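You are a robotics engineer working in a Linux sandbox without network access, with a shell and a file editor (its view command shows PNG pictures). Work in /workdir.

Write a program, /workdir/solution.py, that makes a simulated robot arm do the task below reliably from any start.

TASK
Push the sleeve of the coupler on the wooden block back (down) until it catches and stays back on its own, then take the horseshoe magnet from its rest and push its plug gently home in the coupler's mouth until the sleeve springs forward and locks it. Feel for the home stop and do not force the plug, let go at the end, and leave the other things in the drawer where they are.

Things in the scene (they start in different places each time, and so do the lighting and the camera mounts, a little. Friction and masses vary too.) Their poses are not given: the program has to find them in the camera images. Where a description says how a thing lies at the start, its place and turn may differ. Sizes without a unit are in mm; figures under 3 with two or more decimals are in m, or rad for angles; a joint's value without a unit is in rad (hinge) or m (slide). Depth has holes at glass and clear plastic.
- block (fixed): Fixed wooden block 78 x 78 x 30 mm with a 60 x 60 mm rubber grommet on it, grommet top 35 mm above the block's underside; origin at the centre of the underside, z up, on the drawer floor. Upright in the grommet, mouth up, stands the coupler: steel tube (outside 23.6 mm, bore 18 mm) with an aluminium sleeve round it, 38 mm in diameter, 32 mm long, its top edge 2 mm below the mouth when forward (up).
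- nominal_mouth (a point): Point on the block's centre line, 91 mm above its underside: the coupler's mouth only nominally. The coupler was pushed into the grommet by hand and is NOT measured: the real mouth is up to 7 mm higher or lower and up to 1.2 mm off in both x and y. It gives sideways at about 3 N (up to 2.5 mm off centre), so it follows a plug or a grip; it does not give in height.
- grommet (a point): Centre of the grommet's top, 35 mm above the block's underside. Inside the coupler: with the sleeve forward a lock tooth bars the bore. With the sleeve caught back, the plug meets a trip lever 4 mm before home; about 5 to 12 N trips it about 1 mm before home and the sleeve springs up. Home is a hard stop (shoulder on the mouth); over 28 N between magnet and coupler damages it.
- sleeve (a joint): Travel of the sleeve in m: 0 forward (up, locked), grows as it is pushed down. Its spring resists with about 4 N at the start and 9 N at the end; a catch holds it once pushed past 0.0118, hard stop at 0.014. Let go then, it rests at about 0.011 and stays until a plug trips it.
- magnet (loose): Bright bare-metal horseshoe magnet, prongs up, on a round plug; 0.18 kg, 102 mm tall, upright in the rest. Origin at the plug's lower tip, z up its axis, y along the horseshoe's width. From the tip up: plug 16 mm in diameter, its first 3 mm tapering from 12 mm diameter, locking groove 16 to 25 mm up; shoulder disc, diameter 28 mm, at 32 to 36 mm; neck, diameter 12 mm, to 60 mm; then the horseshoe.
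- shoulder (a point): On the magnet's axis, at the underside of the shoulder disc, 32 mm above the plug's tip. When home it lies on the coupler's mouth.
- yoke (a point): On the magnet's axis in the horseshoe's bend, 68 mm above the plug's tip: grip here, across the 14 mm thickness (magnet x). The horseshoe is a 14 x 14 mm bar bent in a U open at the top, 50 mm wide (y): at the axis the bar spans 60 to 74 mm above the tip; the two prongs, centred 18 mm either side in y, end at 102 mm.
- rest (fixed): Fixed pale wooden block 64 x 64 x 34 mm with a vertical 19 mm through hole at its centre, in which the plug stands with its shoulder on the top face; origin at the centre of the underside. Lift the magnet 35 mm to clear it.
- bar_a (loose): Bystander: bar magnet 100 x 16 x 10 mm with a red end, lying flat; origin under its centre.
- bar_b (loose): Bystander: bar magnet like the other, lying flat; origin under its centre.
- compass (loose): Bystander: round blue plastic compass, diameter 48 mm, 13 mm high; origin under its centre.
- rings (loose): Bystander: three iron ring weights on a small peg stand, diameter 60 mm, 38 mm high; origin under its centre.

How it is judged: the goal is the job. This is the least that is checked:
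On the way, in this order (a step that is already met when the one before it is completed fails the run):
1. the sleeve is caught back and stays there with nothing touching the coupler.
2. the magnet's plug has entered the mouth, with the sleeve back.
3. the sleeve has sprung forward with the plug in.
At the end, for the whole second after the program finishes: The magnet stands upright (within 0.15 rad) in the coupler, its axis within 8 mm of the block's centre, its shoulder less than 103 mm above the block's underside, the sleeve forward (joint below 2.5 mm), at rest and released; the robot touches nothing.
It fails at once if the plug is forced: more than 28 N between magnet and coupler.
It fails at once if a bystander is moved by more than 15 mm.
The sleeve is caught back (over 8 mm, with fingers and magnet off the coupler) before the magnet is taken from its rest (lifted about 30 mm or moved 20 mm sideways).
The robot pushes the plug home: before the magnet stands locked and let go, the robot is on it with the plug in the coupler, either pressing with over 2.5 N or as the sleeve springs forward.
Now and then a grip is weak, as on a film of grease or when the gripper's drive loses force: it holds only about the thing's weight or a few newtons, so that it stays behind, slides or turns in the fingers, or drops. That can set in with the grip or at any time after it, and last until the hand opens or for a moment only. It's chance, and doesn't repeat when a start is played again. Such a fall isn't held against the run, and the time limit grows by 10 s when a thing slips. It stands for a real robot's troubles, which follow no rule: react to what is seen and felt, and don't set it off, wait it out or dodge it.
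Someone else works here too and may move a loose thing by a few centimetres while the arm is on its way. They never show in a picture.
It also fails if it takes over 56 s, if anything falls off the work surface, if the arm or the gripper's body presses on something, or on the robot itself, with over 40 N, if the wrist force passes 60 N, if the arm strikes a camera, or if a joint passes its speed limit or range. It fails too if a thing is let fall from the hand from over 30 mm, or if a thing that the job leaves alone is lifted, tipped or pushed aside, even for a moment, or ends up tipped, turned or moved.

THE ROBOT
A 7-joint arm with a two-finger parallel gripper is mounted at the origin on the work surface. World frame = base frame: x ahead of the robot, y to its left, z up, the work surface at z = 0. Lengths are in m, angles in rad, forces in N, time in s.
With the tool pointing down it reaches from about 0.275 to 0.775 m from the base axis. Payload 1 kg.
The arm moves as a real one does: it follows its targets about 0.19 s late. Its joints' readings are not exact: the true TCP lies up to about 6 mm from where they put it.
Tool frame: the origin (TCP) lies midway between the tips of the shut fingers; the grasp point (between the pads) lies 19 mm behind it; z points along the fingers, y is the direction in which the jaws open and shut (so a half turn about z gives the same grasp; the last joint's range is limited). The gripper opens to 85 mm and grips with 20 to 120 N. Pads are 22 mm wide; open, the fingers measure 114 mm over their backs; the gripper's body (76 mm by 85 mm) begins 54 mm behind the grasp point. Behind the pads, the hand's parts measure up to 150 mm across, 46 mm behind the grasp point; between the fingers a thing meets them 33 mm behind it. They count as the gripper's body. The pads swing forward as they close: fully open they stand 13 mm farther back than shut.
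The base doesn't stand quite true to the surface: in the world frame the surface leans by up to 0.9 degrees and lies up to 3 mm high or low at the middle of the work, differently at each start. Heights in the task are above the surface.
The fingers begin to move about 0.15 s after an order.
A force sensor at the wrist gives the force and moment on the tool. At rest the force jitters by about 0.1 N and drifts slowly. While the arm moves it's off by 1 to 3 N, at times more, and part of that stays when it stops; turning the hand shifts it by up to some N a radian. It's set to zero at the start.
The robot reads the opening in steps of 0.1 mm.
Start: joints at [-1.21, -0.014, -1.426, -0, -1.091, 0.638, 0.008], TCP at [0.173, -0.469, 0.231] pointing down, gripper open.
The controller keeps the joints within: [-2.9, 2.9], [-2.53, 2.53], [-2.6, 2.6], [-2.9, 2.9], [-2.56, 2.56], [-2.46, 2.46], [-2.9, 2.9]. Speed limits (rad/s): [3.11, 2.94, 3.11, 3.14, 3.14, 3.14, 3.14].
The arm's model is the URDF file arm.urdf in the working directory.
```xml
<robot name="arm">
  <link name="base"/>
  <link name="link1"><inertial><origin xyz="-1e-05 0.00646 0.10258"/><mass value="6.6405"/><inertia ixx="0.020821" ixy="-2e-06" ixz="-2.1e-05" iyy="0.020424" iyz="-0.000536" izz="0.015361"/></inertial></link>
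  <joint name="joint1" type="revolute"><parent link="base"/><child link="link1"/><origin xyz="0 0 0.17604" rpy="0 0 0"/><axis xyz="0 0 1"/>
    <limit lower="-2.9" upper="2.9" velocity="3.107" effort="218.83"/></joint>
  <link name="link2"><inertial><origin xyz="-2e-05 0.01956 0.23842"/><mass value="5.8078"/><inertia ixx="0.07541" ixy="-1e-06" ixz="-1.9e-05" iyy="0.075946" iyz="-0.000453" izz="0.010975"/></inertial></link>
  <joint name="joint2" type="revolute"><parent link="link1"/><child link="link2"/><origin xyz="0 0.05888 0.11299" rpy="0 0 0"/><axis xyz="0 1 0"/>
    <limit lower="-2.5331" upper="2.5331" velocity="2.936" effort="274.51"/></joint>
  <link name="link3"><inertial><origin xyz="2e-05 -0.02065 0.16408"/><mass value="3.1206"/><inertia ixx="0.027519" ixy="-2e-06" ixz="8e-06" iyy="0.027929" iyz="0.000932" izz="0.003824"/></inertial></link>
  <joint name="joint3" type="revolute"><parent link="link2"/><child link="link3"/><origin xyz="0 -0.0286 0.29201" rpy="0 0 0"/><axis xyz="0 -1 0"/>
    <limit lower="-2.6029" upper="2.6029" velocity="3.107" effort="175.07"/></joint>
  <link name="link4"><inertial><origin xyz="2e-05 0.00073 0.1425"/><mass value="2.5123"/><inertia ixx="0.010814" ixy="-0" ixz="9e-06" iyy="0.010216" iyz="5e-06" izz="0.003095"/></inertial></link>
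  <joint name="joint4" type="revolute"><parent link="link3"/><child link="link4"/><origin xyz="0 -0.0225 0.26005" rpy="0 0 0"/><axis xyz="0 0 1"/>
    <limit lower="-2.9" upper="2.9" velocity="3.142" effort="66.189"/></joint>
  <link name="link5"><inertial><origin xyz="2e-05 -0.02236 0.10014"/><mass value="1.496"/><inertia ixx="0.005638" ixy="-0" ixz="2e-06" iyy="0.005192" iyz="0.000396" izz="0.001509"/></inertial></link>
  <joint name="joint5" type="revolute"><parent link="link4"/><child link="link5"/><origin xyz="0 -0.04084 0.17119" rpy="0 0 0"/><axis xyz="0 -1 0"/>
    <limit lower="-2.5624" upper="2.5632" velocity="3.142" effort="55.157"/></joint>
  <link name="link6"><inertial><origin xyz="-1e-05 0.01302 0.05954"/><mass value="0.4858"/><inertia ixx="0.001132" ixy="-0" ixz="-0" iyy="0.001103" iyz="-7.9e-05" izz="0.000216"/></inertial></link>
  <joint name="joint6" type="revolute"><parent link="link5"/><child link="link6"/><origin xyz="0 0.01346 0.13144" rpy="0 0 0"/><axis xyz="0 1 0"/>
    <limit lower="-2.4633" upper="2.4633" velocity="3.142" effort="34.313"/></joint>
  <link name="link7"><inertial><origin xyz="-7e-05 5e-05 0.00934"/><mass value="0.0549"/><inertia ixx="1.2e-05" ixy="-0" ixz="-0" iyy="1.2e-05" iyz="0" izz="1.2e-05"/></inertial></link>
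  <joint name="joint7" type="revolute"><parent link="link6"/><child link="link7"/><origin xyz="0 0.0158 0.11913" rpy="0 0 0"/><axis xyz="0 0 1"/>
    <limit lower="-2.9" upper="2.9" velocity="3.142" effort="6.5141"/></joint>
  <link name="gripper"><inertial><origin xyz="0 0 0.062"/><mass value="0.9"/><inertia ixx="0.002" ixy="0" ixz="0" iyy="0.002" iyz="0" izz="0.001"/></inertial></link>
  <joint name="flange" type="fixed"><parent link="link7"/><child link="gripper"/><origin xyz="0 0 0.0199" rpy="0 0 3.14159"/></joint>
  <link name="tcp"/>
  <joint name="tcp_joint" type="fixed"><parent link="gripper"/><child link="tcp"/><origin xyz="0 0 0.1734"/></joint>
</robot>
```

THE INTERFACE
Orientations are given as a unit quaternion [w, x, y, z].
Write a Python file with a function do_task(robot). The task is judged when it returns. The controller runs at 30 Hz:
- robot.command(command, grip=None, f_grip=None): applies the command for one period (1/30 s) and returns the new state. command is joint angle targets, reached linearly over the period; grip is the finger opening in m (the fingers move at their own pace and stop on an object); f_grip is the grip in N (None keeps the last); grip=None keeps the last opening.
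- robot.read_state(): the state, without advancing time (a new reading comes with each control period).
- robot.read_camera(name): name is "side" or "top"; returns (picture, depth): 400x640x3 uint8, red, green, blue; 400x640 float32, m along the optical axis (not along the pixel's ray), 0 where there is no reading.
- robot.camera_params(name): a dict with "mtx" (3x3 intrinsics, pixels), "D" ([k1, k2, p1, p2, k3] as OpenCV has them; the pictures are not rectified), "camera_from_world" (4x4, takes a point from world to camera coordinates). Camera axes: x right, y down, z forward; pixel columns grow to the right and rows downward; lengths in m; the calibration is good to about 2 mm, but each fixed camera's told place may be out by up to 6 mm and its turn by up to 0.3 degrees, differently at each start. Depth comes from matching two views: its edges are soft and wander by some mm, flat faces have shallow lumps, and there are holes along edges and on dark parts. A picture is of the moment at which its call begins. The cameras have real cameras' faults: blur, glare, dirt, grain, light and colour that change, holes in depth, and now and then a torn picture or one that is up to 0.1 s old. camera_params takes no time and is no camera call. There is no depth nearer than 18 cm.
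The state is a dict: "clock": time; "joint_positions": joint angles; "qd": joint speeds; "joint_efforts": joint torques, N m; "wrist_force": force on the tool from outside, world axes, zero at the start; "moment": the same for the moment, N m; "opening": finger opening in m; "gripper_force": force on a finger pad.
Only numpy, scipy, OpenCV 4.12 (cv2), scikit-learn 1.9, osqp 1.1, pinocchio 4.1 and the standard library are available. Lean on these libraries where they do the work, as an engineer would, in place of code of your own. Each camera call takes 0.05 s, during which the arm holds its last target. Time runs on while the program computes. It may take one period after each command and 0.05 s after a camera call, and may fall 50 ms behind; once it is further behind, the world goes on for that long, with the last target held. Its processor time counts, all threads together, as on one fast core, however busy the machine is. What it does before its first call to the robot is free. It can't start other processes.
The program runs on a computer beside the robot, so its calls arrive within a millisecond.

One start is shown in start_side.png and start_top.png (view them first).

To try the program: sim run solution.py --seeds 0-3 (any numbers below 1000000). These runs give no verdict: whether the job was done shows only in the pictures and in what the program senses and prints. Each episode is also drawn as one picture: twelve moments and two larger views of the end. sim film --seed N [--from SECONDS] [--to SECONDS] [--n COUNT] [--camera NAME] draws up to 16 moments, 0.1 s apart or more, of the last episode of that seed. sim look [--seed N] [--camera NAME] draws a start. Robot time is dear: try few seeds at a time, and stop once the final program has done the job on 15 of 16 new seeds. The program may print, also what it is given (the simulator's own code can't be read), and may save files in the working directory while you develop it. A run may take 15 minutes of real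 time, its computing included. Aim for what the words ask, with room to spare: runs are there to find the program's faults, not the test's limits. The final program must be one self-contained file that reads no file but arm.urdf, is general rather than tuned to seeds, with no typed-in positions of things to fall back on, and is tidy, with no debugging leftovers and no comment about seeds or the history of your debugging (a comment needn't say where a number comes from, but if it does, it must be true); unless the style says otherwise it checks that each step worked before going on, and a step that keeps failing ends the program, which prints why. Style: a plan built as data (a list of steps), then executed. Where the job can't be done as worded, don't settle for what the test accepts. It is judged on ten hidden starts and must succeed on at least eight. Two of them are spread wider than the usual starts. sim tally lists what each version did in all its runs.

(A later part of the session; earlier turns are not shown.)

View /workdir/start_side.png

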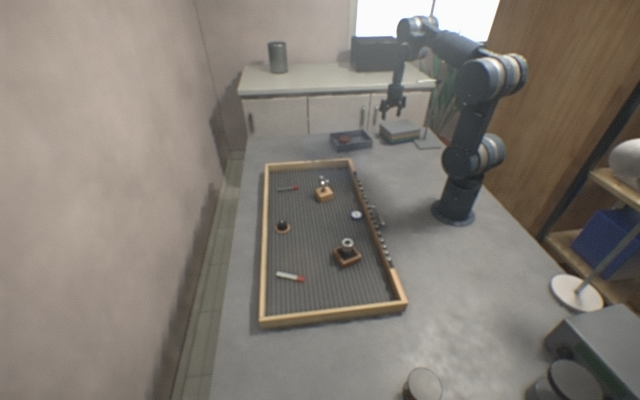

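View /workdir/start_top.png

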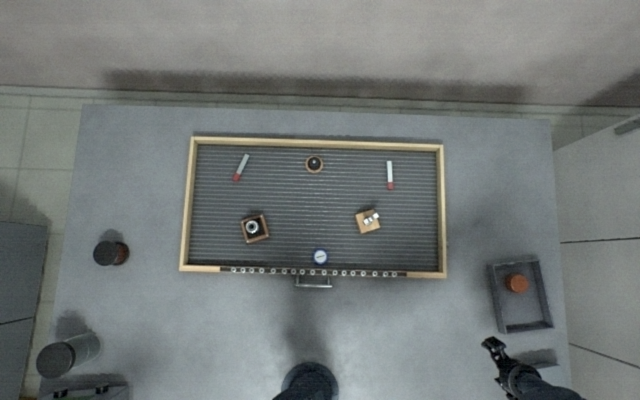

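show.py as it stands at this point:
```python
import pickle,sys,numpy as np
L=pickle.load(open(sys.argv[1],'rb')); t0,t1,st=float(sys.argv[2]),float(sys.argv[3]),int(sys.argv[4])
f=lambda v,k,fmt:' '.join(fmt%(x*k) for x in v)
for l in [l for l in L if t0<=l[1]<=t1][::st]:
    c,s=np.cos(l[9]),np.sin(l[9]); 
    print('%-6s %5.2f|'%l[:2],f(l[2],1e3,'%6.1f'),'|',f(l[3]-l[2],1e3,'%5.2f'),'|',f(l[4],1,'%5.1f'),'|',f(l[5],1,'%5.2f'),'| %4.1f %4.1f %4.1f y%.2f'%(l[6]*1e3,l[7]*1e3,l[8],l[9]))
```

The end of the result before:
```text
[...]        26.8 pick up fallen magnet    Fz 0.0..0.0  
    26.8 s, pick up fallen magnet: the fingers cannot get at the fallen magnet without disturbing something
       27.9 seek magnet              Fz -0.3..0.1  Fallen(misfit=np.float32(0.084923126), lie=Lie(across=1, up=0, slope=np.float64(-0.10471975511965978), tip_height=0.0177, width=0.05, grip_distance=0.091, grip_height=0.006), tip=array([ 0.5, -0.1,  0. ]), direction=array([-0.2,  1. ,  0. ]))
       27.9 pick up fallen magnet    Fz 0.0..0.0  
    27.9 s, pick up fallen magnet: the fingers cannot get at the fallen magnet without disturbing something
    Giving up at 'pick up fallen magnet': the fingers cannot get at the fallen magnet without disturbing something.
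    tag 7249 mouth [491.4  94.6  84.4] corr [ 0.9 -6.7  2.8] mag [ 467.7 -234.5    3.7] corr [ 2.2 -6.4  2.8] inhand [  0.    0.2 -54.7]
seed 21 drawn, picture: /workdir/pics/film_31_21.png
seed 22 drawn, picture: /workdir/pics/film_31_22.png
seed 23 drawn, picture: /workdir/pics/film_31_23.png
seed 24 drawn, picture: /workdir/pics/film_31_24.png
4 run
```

```bash
cd /workdir; python3 show.py data/log_5096.pkl 22.3 24.9 2; echo; python3 show.py data/log_5096.pkl 33 36.8 4; echo;  python3 show.py data/log_15174.pkl 47.4 49.5 2
cat > vr.py <<'E'
import pickle,sys,numpy as np,cv2
R=[]
for t in sys.argv[1:]:
    I=pickle.load(open(f'data/cl_{t}.pkl','rb')); _,c,(fr,fl)=I[2]; z=(c@fr)[...,2]-fl
    zc=cv2.applyColorMap(np.clip((z+0.005)/0.045*255,0,255).astype(np.uint8),cv2.COLORMAP_TURBO)
    R.append(cv2.resize(zc[135:275,180:450],None,fx=2.6,fy=2.6,interpolation=cv2.INTER_NEAREST))
cv2.imwrite('pics/fall.png',np.vstack([np.hstack(R[:2]),np.hstack(R[2:])]))
E
python3 vr.py 5096 15198 15174 7249
```

View /workdir/pics/fall.png

View /workdir/pics/film_31_23.png

```text
grip_m 22.30|  602.1  169.3   69.6 | -2.64 -0.10 -0.90 |  -6.9  -2.1   2.8 | -0.26  1.13 -0.01 | 22.0 22.1  3.1 y0.22
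grip_m 22.37|  602.1  169.3   69.6 | -2.63 -0.10 -0.90 |  -7.2  -2.2   2.7 | -0.26  1.13 -0.01 | 22.0 22.1  3.1 y0.22
grip_m 22.43|  602.1  169.3   69.6 | -2.63 -0.10 -0.90 |  -6.9  -2.1   2.7 | -0.25  1.12 -0.01 | 22.0 22.1  3.1 y0.22
grip_m 22.50|  602.1  169.3   69.6 | -2.64 -0.10 -0.90 |  -6.8  -2.2   2.7 | -0.26  1.12 -0.01 | 22.0 22.1  3.1 y0.22
grip_m 22.57|  602.1  169.3   69.6 | -2.63 -0.10 -0.90 |  -7.0  -2.1   2.5 | -0.26  1.12 -0.02 | 22.0 22.1  3.1 y0.22
grip_m 22.63|  602.1  169.3   69.6 | -2.64 -0.10 -0.91 |  -6.9  -2.1   2.8 | -0.26  1.13 -0.01 | 22.0 22.1  3.1 y0.22
grip_m 22.70|  602.1  169.3   69.6 | -2.63 -0.11 -0.90 |  -6.8  -2.0   2.8 | -0.26  1.12 -0.02 |  0.0 22.1  3.1 y0.22
grip_m 22.77|  602.1  169.3   69.6 | -2.64 -0.10 -0.90 |  -7.0  -2.0   2.8 | -0.26  1.13 -0.02 |  0.0 22.1  3.1 y0.22
grip_m 22.83|  602.1  169.3   69.6 | -2.89 -0.17 -0.89 | -13.5  -3.7   8.0 | -0.50  2.33 -0.01 |  0.0 20.7  6.2 y0.22
grip_m 22.90|  602.1  169.3   69.6 | -7.76 -1.33 -1.28 | -17.5  -4.2   6.1 | -0.59  3.03 -0.03 |  0.0 13.2 55.1 y0.22
grip_m 22.97|  602.1  169.3   69.6 | -7.85 -1.31 -1.24 | -17.5  -4.0   7.0 | -0.66  3.47 -0.02 |  0.0 13.2 55.9 y0.22
grip_m 23.03|  602.1  169.3   69.6 | -8.07 -1.38 -1.29 | -27.1  -6.6   7.0 | -1.08  4.81 -0.03 |  0.0 13.2 56.8 y0.22
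grip_m 23.10|  602.1  169.3   69.6 | -8.16 -1.41 -1.48 | -21.7  -5.6   4.1 | -0.96  4.17 -0.03 |  0.0 13.4 45.2 y0.22
loosen 23.17|  602.1  169.3   69.6 | -6.52 -0.95 -1.49 |  -9.9  -2.8   0.7 | -0.44  1.85 -0.03 | 30.0 15.9  8.2 y0.22
loosen 23.23|  602.1  169.3   69.6 | -5.80 -0.74 -1.45 |  -9.7  -2.7   0.5 | -0.39  1.77 -0.03 | 30.0 16.4  7.5 y0.22
loosen 23.30|  602.1  169.3   69.6 | -5.42 -0.63 -1.39 |  -3.1  -1.2  -0.6 | -0.06  0.19 -0.02 | 30.0 17.8  0.4 y0.22
loosen 23.37|  602.1  169.3   69.6 | -2.06  0.33 -0.91 |  -0.5  -0.2   0.2 |  0.01 -0.07 -0.03 | 30.0 27.3  0.0 y0.22
grip_m 23.43|  602.1  169.3   69.6 | -1.58  0.47 -0.72 |  -0.8  -0.2  -0.2 |  0.01 -0.02 -0.03 | 30.0 30.0  0.1 y0.22
grip_m 23.50|  602.1  169.5   69.4 | -1.19  0.44 -0.32 |  -1.4  -0.7  -0.1 | -0.02  0.05 -0.02 | 30.0 30.0  0.2 y0.22
grip_m 23.57|  602.1  169.7   68.9 | -0.84  0.31  0.23 |  -1.9  -0.6   0.3 | -0.04  0.08 -0.03 | 30.0 30.0  0.3 y0.22
grip_m 23.63|  602.0  169.8   68.7 | -0.68  0.24  0.49 |  -1.8  -0.8   0.6 | -0.06  0.14 -0.03 | 30.0 30.0  0.4 y0.22
grip_m 23.70|  602.0  169.8   68.7 | -0.46  0.30  0.55 |  -2.3  -0.9   1.0 | -0.08  0.19 -0.03 | 22.0 30.0  0.6 y0.22
grip_m 23.77|  602.0  169.8   68.7 | -0.21  0.38  0.61 |  -2.4  -0.9   1.2 | -0.09  0.23 -0.03 | 22.0 30.0  0.7 y0.22
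grip_m 23.83|  602.0  169.8   68.7 | -0.20  0.38  0.61 |  -6.3  -2.0   4.1 | -0.27  0.88 -0.03 |  0.0 28.6  2.1 y0.22
grip_m 23.90|  602.0  169.8   68.7 | -1.66 -0.04  0.60 | -14.8  -4.3  13.6 | -0.69  2.62 -0.03 |  0.0 22.3  6.9 y0.22
grip_m 23.97|  602.0  169.8   68.7 | -2.01 -0.14  0.62 | -24.1  -6.6  22.5 | -1.16  4.49 -0.04 |  0.0 20.8 12.0 y0.22
grip_m 24.03|  602.0  169.8   68.7 | -7.16 -1.58  0.13 | -28.6  -4.8  31.1 | -0.71  5.30 -0.05 |  0.0 13.4 54.6 y0.22
grip_m 24.10|  602.0  169.8   68.7 | -7.28 -1.62  0.17 | -25.1  -4.7  24.3 | -0.84  5.14 -0.04 |  0.0 13.3 54.4 y0.22
grip_m 24.17|  602.0  169.8   68.7 | -7.29 -1.62  0.16 | -25.2  -4.8  24.3 | -0.84  5.16 -0.04 |  0.0 13.3 54.4 y0.22
grip_m 24.23|  602.0  169.8   68.7 | -7.28 -1.63  0.17 | -25.1  -4.8  24.4 | -0.84  5.16 -0.04 |  0.0 13.3 54.4 y0.22
carry_ 24.30|  602.0  169.8   68.8 | -7.29 -1.63  0.11 | -25.4  -4.7  24.4 | -0.84  5.16 -0.04 |  0.0 13.3 54.4 y0.22
carry_ 24.37|  602.0  169.8   70.1 | -7.28 -1.63 -1.25 | -25.2  -4.7  24.2 | -0.85  5.16 -0.03 |  0.0 13.3 54.4 y0.22
carry_ 24.43|  602.0  169.8   74.5 | -7.28 -1.63 -5.63 | -25.3  -4.7  24.3 | -0.84  5.16 -0.04 |  0.0 13.3 54.4 y0.22
carry_ 24.50|  602.0  169.8   82.6 | -7.37 -1.66 -13.64 | -22.1  -3.9  15.6 | -0.70  4.51 -0.04 |  0.0 13.3 53.1 y0.22
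carry_ 24.57|  602.0  169.8   94.2 | -7.63 -1.73 -24.90 | -16.0  -2.9  -3.4 | -0.52  3.16 -0.05 |  0.0 13.2 53.5 y0.22
carry_ 24.63|  602.0  169.8  108.6 | -7.76 -1.77 -37.08 | -11.4  -2.3  -4.5 | -0.30  2.14 -0.04 |  0.0 13.2 54.7 y0.22
carry_ 24.70|  602.0  169.8  124.5 | -6.96 -1.53 -45.90 |  -8.8  -0.9  -4.3 | -0.15  1.95 -0.05 |  0.0 13.0 57.7 y0.22
carry_ 24.77|  602.0  169.8  140.5 | -6.51 -1.39 -50.12 |  -8.4  -1.5  -3.9 | -0.08  1.52 -0.04 |  0.0 13.0 58.0 y0.22
carry_ 24.83|  602.0  169.7  155.0 | -3.87 -0.54 -49.49 |  -1.2  -1.0  -1.9 | -0.00 -0.01 -0.02 |  0.0 13.0 57.6 y0.22
carry_ 24.90|  602.1  168.2  166.9 | -0.14  1.89 -44.44 |  -1.0  -0.1  -0.3 |  0.02 -0.08 -0.02 |  0.0 13.0 57.3 y0.22

pick_u 33.02|  708.7 -127.1   25.8 |  0.15 -0.04  1.05 |  -0.3   0.7   0.6 | -0.04 -0.06 -0.00 | 66.0 66.0  0.0 y-2.20
pick_u 33.16|  708.7 -127.1   24.2 |  0.21 -0.05  2.12 |  -0.1   0.5   0.7 | -0.04 -0.06  0.00 | 66.0 66.0  0.0 y-2.20
pick_u 33.29|  708.7 -127.1   22.6 |  0.07 -0.01  2.19 |  -0.1   0.9   0.2 | -0.06 -0.06  0.00 | 66.0 66.0  0.0 y-2.20
pick_u 33.42|  708.7 -127.1   21.0 | -0.04  0.00  2.04 |  -0.3   0.7   0.2 | -0.07 -0.06  0.01 | 66.0 66.0  0.0 y-2.20
pick_u 33.56|  708.7 -127.1   19.4 | -0.02  0.00  2.07 |  -0.2   0.6   0.6 | -0.05 -0.06  0.00 | 66.0 66.0  0.0 y-2.20
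pick_u 33.69|  708.7 -127.1   17.8 |  0.01 -0.00  2.13 |   0.0   0.4  -0.1 | -0.07 -0.06  0.00 | 66.0 66.0  0.0 y-2.20
pick_u 33.83|  708.7 -127.1   16.2 |  0.01  0.00  2.14 |  -0.4   0.8   0.0 | -0.06 -0.07  0.00 | 66.0 66.0  0.0 y-2.20
pick_u 33.96|  708.7 -127.1   14.6 |  0.01 -0.00  2.15 |  -0.7   0.7   0.3 | -0.05 -0.07  0.01 | 66.0 66.0  0.0 y-2.20
pick_u 34.09|  708.7 -127.1   13.0 |  0.00 -0.00  2.14 |  -0.6   0.7   0.5 | -0.05 -0.07  0.01 | 66.0 66.0  0.0 y-2.20
pick_u 34.23|  708.7 -127.1   11.4 |  0.01  0.00  2.15 |  -0.2   0.5   0.1 | -0.05 -0.06  0.01 | 66.0 66.0  0.0 y-2.20
pick_u 34.36|  708.7 -127.1    9.8 |  0.01 -0.00  2.16 |  -0.4   0.3   0.1 | -0.05 -0.06  0.02 | 66.0 66.0  0.0 y-2.20
pick_u 34.49|  708.7 -127.1    8.2 |  0.01  0.00  2.15 |   0.0   0.5  -0.1 | -0.05 -0.06  0.00 | 66.0 66.0  0.0 y-2.20
pick_u 34.62|  708.7 -127.1    6.6 |  0.00 -0.01  2.15 |  -0.4   0.4   0.1 | -0.05 -0.06  0.00 | 66.0 66.0  0.0 y-2.20
pick_u 34.76|  708.7 -127.1    5.0 |  0.01 -0.00  2.15 |   0.1   0.4   0.3 | -0.04 -0.05 -0.01 | 66.0 66.0  0.0 y-2.20
pick_u 34.89|  708.7 -127.1    9.6 |  0.02 -0.01 -3.82 |  -1.0   0.4   7.6 | -0.20  0.31 -0.02 | 66.0 66.0  3.7 y-2.20
pick_u 35.02|  708.7 -127.1   12.3 |  0.02 -0.02 -6.49 |  -1.0   0.6   8.0 | -0.20  0.29 -0.01 | 66.0 66.0  3.9 y-2.20
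pick_u 35.16|  708.7 -127.1   15.0 | -0.42  0.08 -9.12 |   5.0  -1.3   5.7 | -0.41 -0.89  0.17 | 66.0 66.0  2.8 y-2.20
pick_u 35.29|  708.7 -127.1   17.6 | -3.28  0.72 -11.26 |  -0.1   0.4  -0.2 | -0.05 -0.04 -0.01 | 66.0 66.0  0.0 y-2.20
pick_u 35.42|  708.7 -127.1   11.0 | -3.71  0.85 -0.67 |  -0.4   0.5  -0.2 | -0.05 -0.05 -0.00 | 66.0 66.0  0.0 y-2.20
pick_u 35.56|  708.7 -127.1   11.0 | -2.18  0.55  2.56 |  -0.8   0.4   0.4 | -0.05 -0.06  0.02 | 66.0 66.0  0.0 y-2.20
pick_u 35.69|  708.7 -127.1   11.0 | -0.33  0.15  3.11 |  -0.5   0.5   0.5 | -0.04 -0.07  0.02 | 66.0 66.0  0.0 y-2.20
pick_u 35.83|  708.7 -127.1   11.0 |  0.41 -0.01  3.33 |  -0.5   0.4   0.4 | -0.05 -0.06  0.02 |  0.0 66.0  0.0 y-2.20
pick_u 35.96|  708.7 -127.1   11.0 |  0.48 -0.03  2.77 |  -0.5   0.6  -0.1 | -0.05 -0.07  0.01 |  0.0 64.7  0.0 y-2.20
pick_u 36.09|  708.7 -127.1   11.0 |  0.80 -0.14  2.03 |   1.5  -2.6  17.7 | -0.29 -0.09  0.04 |  0.0 48.2 61.7 y-2.20
pick_u 36.23|  708.7 -127.1   11.0 |  1.14 -0.16  2.15 |  -0.4   0.9   6.7 |  0.13  0.04 -0.00 |  0.0 48.2 60.9 y-2.20
stand_ 36.36|  708.7 -127.1   12.3 |  0.99 -0.14  0.30 |  -0.1   0.6   1.1 | -0.11 -0.09  0.01 |  0.0 49.9  7.0 y-2.20
stand_ 36.49|  708.7 -127.1   24.6 |  0.91 -0.13 -12.44 |   0.4   0.2   0.4 | -0.11 -0.15  0.00 |  0.0 49.9  3.9 y-2.20
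stand_ 36.62|  708.7 -127.1   53.5 | -3.50  0.88 -39.54 |  -0.4   0.5  -1.4 | -0.07 -0.10  0.01 |  0.0 49.9  3.2 y-2.20
seek_m 36.76|  708.7 -127.1   84.2 | -3.36  1.12 -46.59 |  -0.1   0.4  -1.2 | -0.07 -0.08  0.00 | 70.0 40.8  0.0 y-2.20

insert 47.42|  617.8 -149.8  192.9 |  7.24  2.30  4.70 |  -5.4  -0.0  -1.3 |  0.95 -0.21  0.12 |  0.0 48.4 62.2 y-0.23
insert 47.49|  616.6 -150.1  192.2 |  7.11  2.01  5.53 |  -5.6   0.2  -1.4 |  0.93 -0.21  0.11 |  0.0 48.4 62.2 y-0.23
insert 47.56|  616.5 -150.2  192.1 |  4.82  1.11  4.48 |  -5.8  -0.3  -2.1 |  0.96 -0.20  0.09 |  0.0 48.4 62.2 y-0.23
insert 47.62|  616.5 -150.2  192.1 |  2.57  0.38  2.92 |  -6.1  -0.0  -1.8 |  0.97 -0.21  0.07 |  0.0 48.4 62.3 y-0.23
insert 47.69|  616.5 -150.2  192.1 |  1.11  0.12  1.45 |  -5.7  -0.4  -2.2 |  0.98 -0.21  0.07 |  0.0 48.4 62.3 y-0.23
insert 47.76|  616.5 -150.2  191.3 |  0.59  0.03  1.50 |  -5.7  -0.2  -1.9 |  0.97 -0.20  0.07 |  0.0 48.4 62.3 y-0.23
insert 47.83|  616.5 -150.2  190.6 |  0.52  0.00  2.00 |  -5.6  -0.2  -1.6 |  0.97 -0.21  0.08 |  0.0 48.4 62.3 y-0.23
insert 47.89|  616.5 -150.2  189.9 |  0.54  0.04  2.47 |  -5.9  -0.0  -1.9 |  0.97 -0.21  0.09 |  0.0 48.4 62.3 y-0.23
insert 47.96|  616.5 -150.2  189.1 |  0.43  0.08  2.88 |  -5.5  -0.0  -1.8 |  0.97 -0.20  0.09 |  0.0 48.4 62.3 y-0.23
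insert 48.02|  616.5 -150.2  188.4 |  0.24  0.09  3.26 |  -5.7   0.2  -1.6 |  0.97 -0.21  0.08 |  0.0 48.4 62.3 y-0.23
insert 48.09|  616.5 -150.2  187.7 |  0.05  0.10  3.67 |  -5.2  -0.0  -1.9 |  0.97 -0.21  0.08 |  0.0 48.4 62.3 y-0.23
insert 48.16|  616.5 -150.2  186.9 | -0.13  0.12  4.14 |  -5.3  -0.2  -1.8 |  0.97 -0.22  0.08 |  0.0 48.4 62.3 y-0.23
insert 48.23|  616.5 -150.2  186.2 | -0.26  0.14  4.66 |  -5.3  -0.2  -1.8 |  0.96 -0.22  0.09 |  0.0 48.4 62.3 y-0.23
insert 48.29|  616.5 -150.2  185.5 | -0.38  0.16  5.18 |  -5.4  -0.2  -1.6 |  0.94 -0.21  0.09 |  0.0 48.4 62.3 y-0.23
insert 48.36|  616.5 -150.2  184.7 | -0.18  0.28  5.13 |  -5.3  -0.5  -1.8 |  0.95 -0.22  0.09 |  0.0 48.4 62.3 y-0.23
insert 48.42|  616.5 -150.2  184.0 | -0.01  0.40  4.46 |  -5.6  -0.3  -2.0 |  0.97 -0.22  0.09 |  0.0 48.4 62.3 y-0.23
insert 48.49|  616.5 -150.2  183.3 | -0.05  0.45  3.74 |  -5.3  -0.4   5.1 | -0.31  0.01  0.16 |  0.0 48.4 62.4 y-0.23
insert 48.56|  616.5 -150.2  191.3 | -0.14  0.42 -4.68 |  -3.8   0.2  19.0 | -2.62  0.47  0.32 |  0.0 48.4 63.1 y-0.23
insert 48.62|  616.5 -150.2  192.7 | -0.10  0.38 -5.96 |  -4.7   0.0  16.1 | -2.08  0.45  0.18 |  0.0 48.4 63.0 y-0.23
insert 48.69|  616.5 -150.2  194.0 | -0.01  0.34 -7.23 |  -3.3  -0.1  13.8 | -1.73  0.16  0.42 |  0.0 48.4 62.8 y-0.23
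insert 48.76|  616.5 -150.2  195.3 | -0.08  0.29 -8.43 |  -3.3  -0.3   7.9 | -0.76 -0.13  0.47 |  0.0 48.4 62.5 y-0.23
insert 48.83|  616.5 -150.2  196.7 | -0.36  0.21 -9.46 |  -5.2  -0.1  -1.1 |  0.88 -0.21  0.11 |  0.0 48.4 62.3 y-0.23
insert 48.89|  616.5 -150.2  198.0 | -0.86  0.06 -9.96 |  -5.4   0.3  -2.1 |  0.99 -0.22  0.07 |  0.0 48.4 62.2 y-0.23
insert 48.96|  616.5 -150.2  199.3 | -1.36 -0.09 -9.61 |  -5.7  -0.2  -1.5 |  0.98 -0.21  0.08 |  0.0 48.4 62.2 y-0.23
insert 49.02|  616.7 -150.2  199.1 | -1.95 -0.14 -7.36 |  -5.7  -0.1  -1.6 |  0.97 -0.21  0.08 |  0.0 48.4 62.2 y-0.23
insert 49.09|  618.1 -150.6  198.0 | -3.32  0.03 -4.19 |  -6.3  -0.1  -1.5 |  0.94 -0.20  0.09 |  0.0 48.4 62.2 y-0.23
insert 49.16|  620.5 -151.1  196.2 | -5.06  0.48 -0.79 |  -6.4  -0.2  -1.3 |  0.95 -0.20  0.08 |  0.0 48.4 62.2 y-0.23
insert 49.23|  622.9 -151.7  194.3 | -6.10  1.34  2.30 |  -6.1  -0.7  -2.0 |  0.97 -0.21  0.08 |  0.0 48.4 62.2 y-0.23
insert 49.29|  624.5 -152.0  193.0 | -4.93  2.84  5.24 |  -5.5  -0.1  -1.3 |  0.95 -0.20  0.08 |  0.0 48.4 62.3 y-0.23
insert 49.36|  624.9 -152.1  192.7 | -2.52  3.17  6.02 |  -5.4   0.2  -1.7 |  0.92 -0.21  0.11 |  0.0 48.4 62.3 y-0.23
insert 49.42|  624.9 -152.1  192.7 | -0.75  2.45  4.66 |  -5.5  -0.3  -2.2 |  0.94 -0.22  0.12 |  0.0 48.4 62.3 y-0.23
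insert 49.49|  624.9 -152.1  192.7 | -0.20  1.49  2.66 |  -5.7  -0.1  -2.0 |  0.97 -0.22  0.11 |  0.0 48.4 62.3 y-0.23
```

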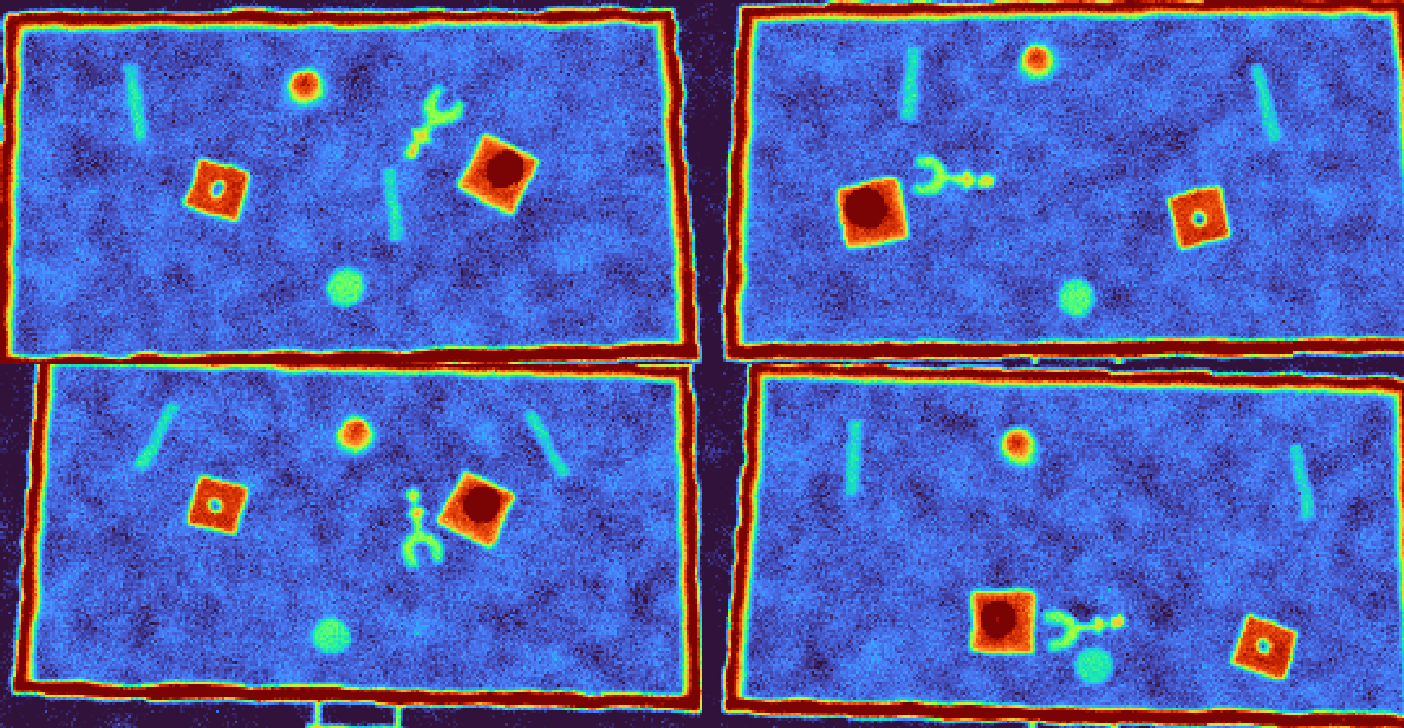

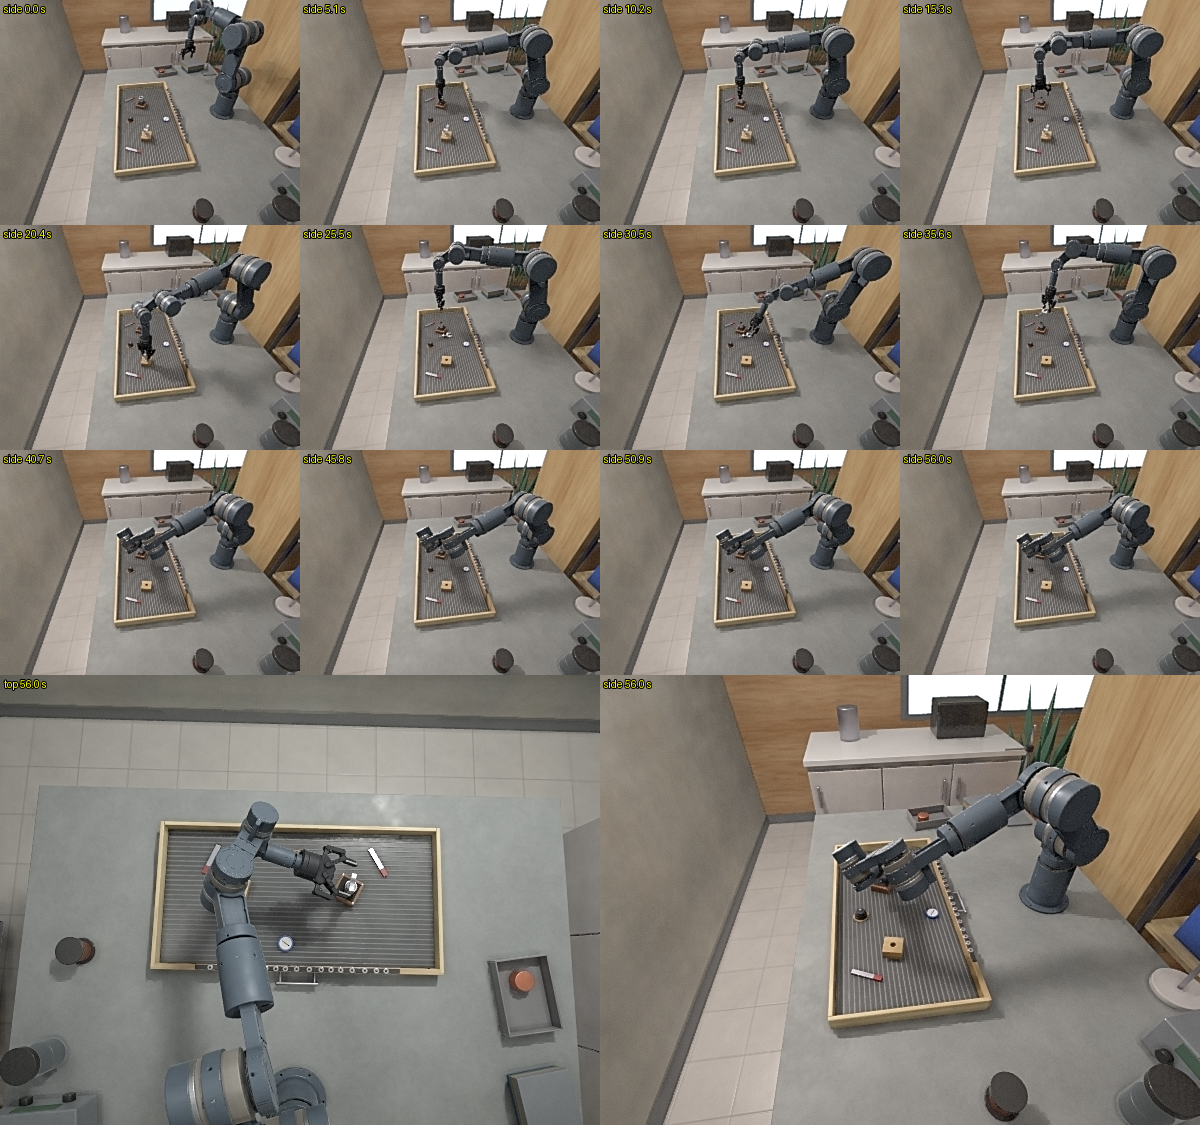

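```bash
cd /workdir; python3 show.py data/log_5096.pkl 17.5 20.4 4; python3 show.py data/log_5096.pkl 20.4 22.2 1; python3 - <<'E'
import pickle,numpy as np,solution as S,cv2
np.set_printoptions(precision=4,suppress=True,linewidth=200)
I=pickle.load(open('data/cl_5096.pkl','rb')); fr,fl=I[1][2]; o=cv2.convexHull(S.drawer_floor(I[0][1].astype(float))[:,:2].astype(np.float32))
for k in (0,1):
    print([np.r_[b.centre,b[1:]] for b in S.tall_blobs(I[k][1]@fr-fl*S.UP,o)])
E
```

```text
fmagne 17.50|  595.5  168.1   75.6 |  0.92  0.17  1.50 |  -0.3   0.5  -0.3 | -0.02 -0.03 -0.01 | 68.0 68.2  0.0 y-1.35
fmagne 17.63|  595.5  168.1   75.6 |  0.60  0.13  0.96 |  -0.6   0.6  -0.1 | -0.02 -0.02 -0.01 | 68.0 68.0  0.0 y-1.35
fmagne 17.77|  595.5  168.1   75.6 |  0.34  0.08  0.63 |  -0.5   0.4  -0.0 | -0.02 -0.02 -0.02 | 67.4 68.0  0.0 y-1.35
fmagne 17.90|  595.5  168.1   75.6 |  0.27  0.06  0.52 |  -0.7   0.5  -0.2 | -0.02 -0.02 -0.01 | 65.0 67.5  0.0 y-1.35
fmagne 18.03|  595.5  168.1   75.6 |  0.09  0.02  0.05 |  -0.3   0.5   0.1 | -0.01 -0.01 -0.01 | 62.6 65.2  0.0 y-1.35
fmagne 18.17|  595.5  168.1   75.6 | -0.01 -0.01 -0.15 |  -0.4   0.6   0.2 | -0.02 -0.01 -0.01 | 60.2 62.7  0.0 y-1.35
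fmagne 18.30|  595.5  168.1   75.6 | -0.01 -0.01 -0.15 |  -0.5   0.5   0.1 | -0.02 -0.01 -0.01 | 57.8 60.4  0.0 y-1.35
fmagne 18.43|  595.5  168.1   75.6 | -0.01 -0.01 -0.16 |  -0.5   0.3  -0.0 | -0.02 -0.01 -0.00 | 55.4 58.0  0.0 y-1.35
fmagne 18.57|  595.5  168.1   75.6 | -0.01 -0.01 -0.16 |  -0.5   0.3  -0.0 | -0.01 -0.01 -0.01 | 53.0 55.6  0.0 y-1.35
fmagne 18.70|  595.5  168.1   75.6 | -0.02 -0.02 -0.16 |  -0.5   0.4  -0.0 | -0.01 -0.01 -0.01 | 50.6 53.2  0.0 y-1.35
fmagne 18.83|  595.5  168.1   75.6 | -0.14 -0.06 -0.14 |  -0.1  -0.7   0.7 | -0.14 -0.06 -0.00 | 50.4 50.8  0.4 y-1.35
fmagne 18.97|  595.5  168.1   75.6 | -0.13 -0.05 -0.12 |  -0.4  -0.0   2.6 | -0.13  0.00 -0.00 | 57.1 50.4  2.3 y-1.35
fmagne 19.10|  595.5  168.1   75.6 | -0.14 -0.04 -0.09 |  -0.4   0.2   0.1 | -0.00 -0.02 -0.00 | 75.0 57.1  0.0 y-1.34
fmagne 19.23|  595.5  168.1   75.3 | -0.15 -0.04  0.15 |  -0.5   0.4   0.0 | -0.01 -0.01 -0.00 | 75.0 72.3  0.0 y-1.27
fmagne 19.37|  595.5  168.0   74.8 |  0.03  0.03  0.74 |  -0.5   0.4   0.7 | -0.01 -0.00 -0.01 | 75.0 74.9  0.0 y-1.13
fmagne 19.50|  595.5  168.0   73.9 | -0.07  0.04  1.14 |  -0.8   0.7   0.1 | -0.01 -0.02 -0.00 | 75.0 74.9  0.0 y-0.91
fmagne 19.63|  595.5  168.0   72.9 | -0.10  0.07  1.36 |  -0.7  -0.0   0.9 | -0.01 -0.02 -0.00 | 75.0 74.9  0.0 y-0.64
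fmagne 19.77|  595.5  167.9   71.8 | -0.17  0.09  1.36 |  -0.3   0.1   0.5 | -0.01 -0.01 -0.00 | 75.0 74.9  0.0 y-0.36
fmagne 19.90|  595.5  167.9   70.9 | -0.19  0.12  1.28 |  -0.1   0.0   0.2 | -0.01 -0.02 -0.02 | 75.0 74.9  0.0 y-0.12
fmagne 20.03|  595.5  167.9   70.2 | -0.23  0.15  1.00 |  -0.7  -0.9   0.4 | -0.00 -0.02 -0.01 | 75.0 74.9  0.0 y0.07
fmagne 20.17|  595.5  167.8   69.8 | -0.26  0.15  0.62 |  -1.3  -0.6   0.4 | -0.01 -0.02 -0.03 | 75.0 74.9  0.0 y0.18
fmagne 20.30|  595.5  167.8   69.6 | -0.27  0.16  0.23 |  -0.7  -0.9   0.2 |  0.02 -0.04 -0.01 | 75.0 74.9  0.0 y0.22
fmagne 20.40|  595.5  167.8   69.6 | -0.26  0.16  0.03 |  -1.0  -0.8   0.0 |  0.01 -0.02 -0.03 | 75.0 74.9  0.0 y0.22
fmagne 20.43|  595.5  167.8   69.6 | -0.26  0.15 -0.01 |  -1.0  -0.9   0.0 |  0.01 -0.02 -0.03 | 34.0 74.9  0.0 y0.22
fmagne 20.47|  595.5  167.8   69.6 | -0.26  0.16 -0.04 |  -1.0  -0.8  -0.0 |  0.01 -0.03 -0.03 | 34.0 74.9  0.0 y0.22
fmagne 20.50|  595.5  167.8   69.6 | -0.25  0.16 -0.05 |  -0.9  -0.9  -0.3 |  0.01 -0.02 -0.03 | 34.0 74.9  0.0 y0.22
fmagne 20.53|  595.5  167.8   69.6 | -0.24  0.16 -0.04 |  -1.0  -0.7   0.1 |  0.01 -0.03 -0.02 | 34.0 74.9  0.0 y0.22
fmagne 20.57|  595.5  167.8   69.6 | -0.22  0.17 -0.04 |  -0.8  -0.8  -0.2 |  0.01 -0.03 -0.02 | 34.0 73.6  0.0 y0.22
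fmagne 20.60|  595.5  167.8   69.6 | -0.23  0.17 -0.05 |  -0.6  -0.9  -0.1 |  0.01 -0.02 -0.02 | 34.0 69.3  0.0 y0.22
fmagne 20.63|  595.5  167.8   69.6 | -0.22  0.17 -0.05 |  -0.6  -1.0   0.1 |  0.01 -0.02 -0.02 | 34.0 64.5  0.0 y0.22
fmagne 20.67|  595.5  167.8   69.6 | -0.22  0.17 -0.04 |  -0.6  -0.8  -0.2 |  0.01 -0.03 -0.02 | 34.0 59.7  0.0 y0.22
fmagne 20.70|  595.5  167.8   69.6 | -0.22  0.16 -0.05 |  -0.9  -0.7  -0.0 |  0.01 -0.02 -0.02 | 34.0 54.8  0.0 y0.22
fmagne 20.73|  595.5  167.8   69.6 | -0.23  0.17 -0.05 |  -0.9  -0.8   0.0 |  0.01 -0.02 -0.03 | 34.0 49.7  0.0 y0.22
fmagne 20.77|  595.5  167.8   69.6 | -0.21  0.17 -0.03 |  -0.9  -0.9  -0.1 |  0.01 -0.02 -0.02 | 34.0 44.7  0.0 y0.22
fmagne 20.80|  595.5  167.8   69.6 | -0.22  0.17 -0.04 |  -0.9  -0.9  -0.1 |  0.01 -0.02 -0.02 | 34.0 39.6  0.0 y0.22
fmagne 20.83|  595.5  167.8   69.6 | -0.22  0.17 -0.04 |  -0.9  -0.8  -0.1 |  0.01 -0.02 -0.03 | 34.0 34.9  0.0 y0.22
fmagne 20.87|  595.5  167.8   69.6 | -0.22  0.16 -0.04 |  -1.1  -0.9   0.1 |  0.01 -0.02 -0.02 | 34.0 34.1  0.0 y0.22
fmagne 20.90|  595.5  167.8   69.6 | -0.23  0.17 -0.05 |  -0.8  -0.9   0.1 |  0.01 -0.02 -0.03 | 33.4 34.0  0.0 y0.22
fmagne 20.93|  595.5  167.8   69.6 | -0.22  0.17 -0.04 |  -0.9  -0.9  -0.0 |  0.00 -0.02 -0.03 | 32.8 34.0  0.0 y0.22
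fmagne 20.97|  595.5  167.8   69.6 | -0.22  0.17 -0.04 |  -1.1  -1.0   0.2 |  0.01 -0.02 -0.02 | 32.2 34.0  0.0 y0.22
fmagne 21.00|  595.5  167.8   69.6 | -0.22  0.17 -0.04 |  -0.9  -0.8  -0.2 |  0.01 -0.02 -0.02 | 31.6 34.0  0.0 y0.22
fmagne 21.03|  595.5  167.8   69.6 | -0.22  0.17 -0.04 |  -1.0  -0.7   0.0 |  0.01 -0.02 -0.03 | 31.0 33.6  0.0 y0.22
fmagne 21.07|  595.5  167.8   69.6 | -0.23  0.17 -0.05 |  -0.8  -0.8   0.1 |  0.01 -0.02 -0.03 | 30.4 33.0  0.0 y0.22
fmagne 21.10|  595.5  167.8   69.6 | -0.22  0.17 -0.04 |  -0.9  -0.9  -0.0 |  0.01 -0.02 -0.02 | 29.8 32.5  0.0 y0.22
fmagne 21.13|  595.5  167.8   69.6 | -0.21  0.17 -0.03 |  -1.0  -0.6   0.3 |  0.01 -0.02 -0.02 | 29.2 31.8  0.0 y0.22
fmagne 21.17|  595.5  167.8   69.6 | -0.22  0.17 -0.04 |  -0.9  -0.8  -0.1 |  0.01 -0.02 -0.02 | 28.6 31.2  0.0 y0.22
fmagne 21.20|  595.5  167.8   69.6 | -0.23  0.17 -0.05 |  -1.0  -1.0   0.1 |  0.00 -0.02 -0.02 | 28.0 30.6  0.0 y0.22
fmagne 21.23|  595.5  167.8   69.6 | -0.22  0.17 -0.04 |  -0.9  -0.6   0.0 |  0.01 -0.03 -0.03 | 27.4 30.0  0.0 y0.22
fmagne 21.27|  595.5  167.8   69.6 | -0.23  0.17 -0.04 |  -1.0  -1.0   0.2 |  0.00 -0.02 -0.02 | 26.8 29.5  0.0 y0.22
fmagne 21.30|  595.5  167.8   69.6 | -0.22  0.17 -0.04 |  -0.8  -0.6   0.0 |  0.01 -0.01 -0.02 | 26.2 28.8  0.0 y0.22
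fmagne 21.33|  595.5  167.8   69.6 | -0.23  0.17 -0.05 |  -0.7  -0.9   0.1 |  0.01 -0.03 -0.02 | 25.6 28.2  0.0 y0.22
fmagne 21.37|  595.5  167.8   69.6 | -0.24  0.16 -0.04 |  -1.7  -1.0   0.4 | -0.02  0.07 -0.03 | 25.0 27.7  0.2 y0.22
fmagne 21.40|  595.5  167.8   69.6 | -0.22  0.16 -0.04 |  -1.0  -0.9   0.0 | -0.00 -0.01 -0.02 | 34.0 27.0  0.0 y0.22
fmagne 21.43|  595.5  167.8   69.6 | -0.22  0.16 -0.05 |  -0.9  -0.7   0.2 |  0.00 -0.02 -0.03 | 34.0 26.4  0.1 y0.22
fmagne 21.47|  595.5  167.8   69.6 | -0.22  0.18 -0.04 |  -0.8  -0.6  -0.1 |  0.02 -0.04 -0.03 | 34.0 25.8  0.0 y0.22
fmagne 21.50|  595.5  167.8   69.6 | -0.22  0.17 -0.05 |  -0.6  -0.7   0.0 |  0.02 -0.05 -0.03 | 34.0 25.2  0.0 y0.22
grip_m 21.53|  595.6  167.8   69.6 | -0.26  0.16 -0.04 |  -0.9  -0.6   0.1 |  0.01 -0.04 -0.02 | 34.0 26.4  0.0 y0.22
grip_m 21.57|  595.8  167.9   69.6 | -0.53  0.10 -0.04 |  -1.1  -0.7   0.4 |  0.00 -0.01 -0.03 | 34.0 31.0  0.0 y0.22
grip_m 21.60|  596.4  168.0   69.6 | -1.09 -0.02 -0.04 |  -0.9  -0.7   0.0 |  0.01 -0.02 -0.02 | 34.0 33.7  0.0 y0.22
grip_m 21.63|  597.2  168.2   69.6 | -1.87 -0.20 -0.02 |  -1.3  -0.7   0.2 | -0.00 -0.02 -0.03 | 34.0 34.0  0.0 y0.22
grip_m 21.67|  598.3  168.5   69.6 | -2.68 -0.36 -0.02 |  -1.4  -0.6   0.3 |  0.01 -0.02 -0.04 | 34.0 34.0  0.0 y0.22
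grip_m 21.70|  599.4  168.7   69.6 | -3.42 -0.50 -0.16 |  -1.1  -0.4   0.5 |  0.00 -0.04 -0.03 | 34.0 34.0  0.0 y0.22
grip_m 21.73|  600.5  169.0   69.6 | -4.25 -0.67 -0.51 |  -1.1  -0.4   0.8 |  0.00 -0.04 -0.03 | 34.0 34.0  0.0 y0.22
grip_m 21.77|  601.3  169.1   69.6 | -5.18 -0.90 -1.09 |  -1.0  -0.6   0.4 | -0.00 -0.02 -0.03 | 34.0 34.0  0.0 y0.22
grip_m 21.80|  601.9  169.3   69.6 | -5.92 -1.07 -1.90 |  -1.4  -0.9   0.2 | -0.00 -0.02 -0.03 | 34.0 34.0  0.0 y0.22
grip_m 21.83|  602.1  169.3   69.6 | -6.16 -1.13 -2.67 |  -1.8  -0.7  -0.3 |  0.00 -0.01 -0.03 | 34.0 34.0  0.0 y0.22
grip_m 21.87|  602.1  169.3   69.6 | -5.84 -1.03 -3.20 |  -1.3  -0.7  -0.4 | -0.00 -0.01 -0.02 | 34.0 34.0  0.0 y0.22
grip_m 21.90|  602.1  169.3   69.6 | -5.13 -0.83 -3.37 |  -0.7  -0.6  -0.1 | -0.00 -0.01 -0.02 | 22.0 34.0  0.0 y0.22
grip_m 21.93|  602.1  169.3   69.6 | -4.23 -0.56 -3.22 |  -1.0  -1.0  -0.2 |  0.02 -0.02 -0.03 | 22.0 34.0  0.0 y0.22
grip_m 21.97|  602.1  169.3   69.6 | -3.31 -0.30 -2.86 |  -0.7  -0.7  -0.3 |  0.01 -0.04 -0.02 | 22.0 34.0  0.0 y0.22
grip_m 22.00|  602.1  169.3   69.6 | -2.50 -0.07 -2.39 |  -1.3  -0.5  -1.2 | -0.03  0.11 -0.02 | 22.0 34.0  0.7 y0.22
grip_m 22.03|  602.1  169.3   69.6 | -2.05  0.06 -1.94 |  -3.1  -1.2   2.4 | -0.10  0.46 -0.02 | 22.0 32.6  1.3 y0.22
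grip_m 22.07|  602.1  169.3   69.6 | -2.09  0.06 -1.51 |  -3.1  -1.1   1.6 | -0.07  0.40 -0.01 | 22.0 28.1  0.9 y0.22
grip_m 22.10|  602.1  169.3   69.6 | -2.02  0.07 -1.10 |  -9.3  -2.8   7.3 | -0.38  1.66 -0.00 | 22.0 23.4  4.4 y0.22
grip_m 22.13|  602.1  169.3   69.6 | -2.58 -0.10 -0.94 |  -7.1  -2.5   3.6 | -0.26  1.11 -0.01 | 22.0 22.2  2.9 y0.22
grip_m 22.17|  602.1  169.3   69.6 | -2.63 -0.11 -0.90 |  -6.9  -2.1   2.6 | -0.26  1.12 -0.01 | 22.0 22.1  3.1 y0.22
grip_m 22.20|  602.1  169.3   69.6 | -2.64 -0.10 -0.91 |  -6.8  -2.3   2.7 | -0.26  1.14 -0.01 | 22.0 22.1  3.1 y0.22
[array([ 0.6125, -0.1892,  0.0812,  2.2633,  0.0112,  0.009 ,  0.034 ]), array([0.5997, 0.1697, 0.1005, 1.8067, 0.0174, 0.0032, 0.0345])]
[array([0.5996, 0.169 , 0.1008, 1.7916, 0.0173, 0.0036, 0.0343])]
```

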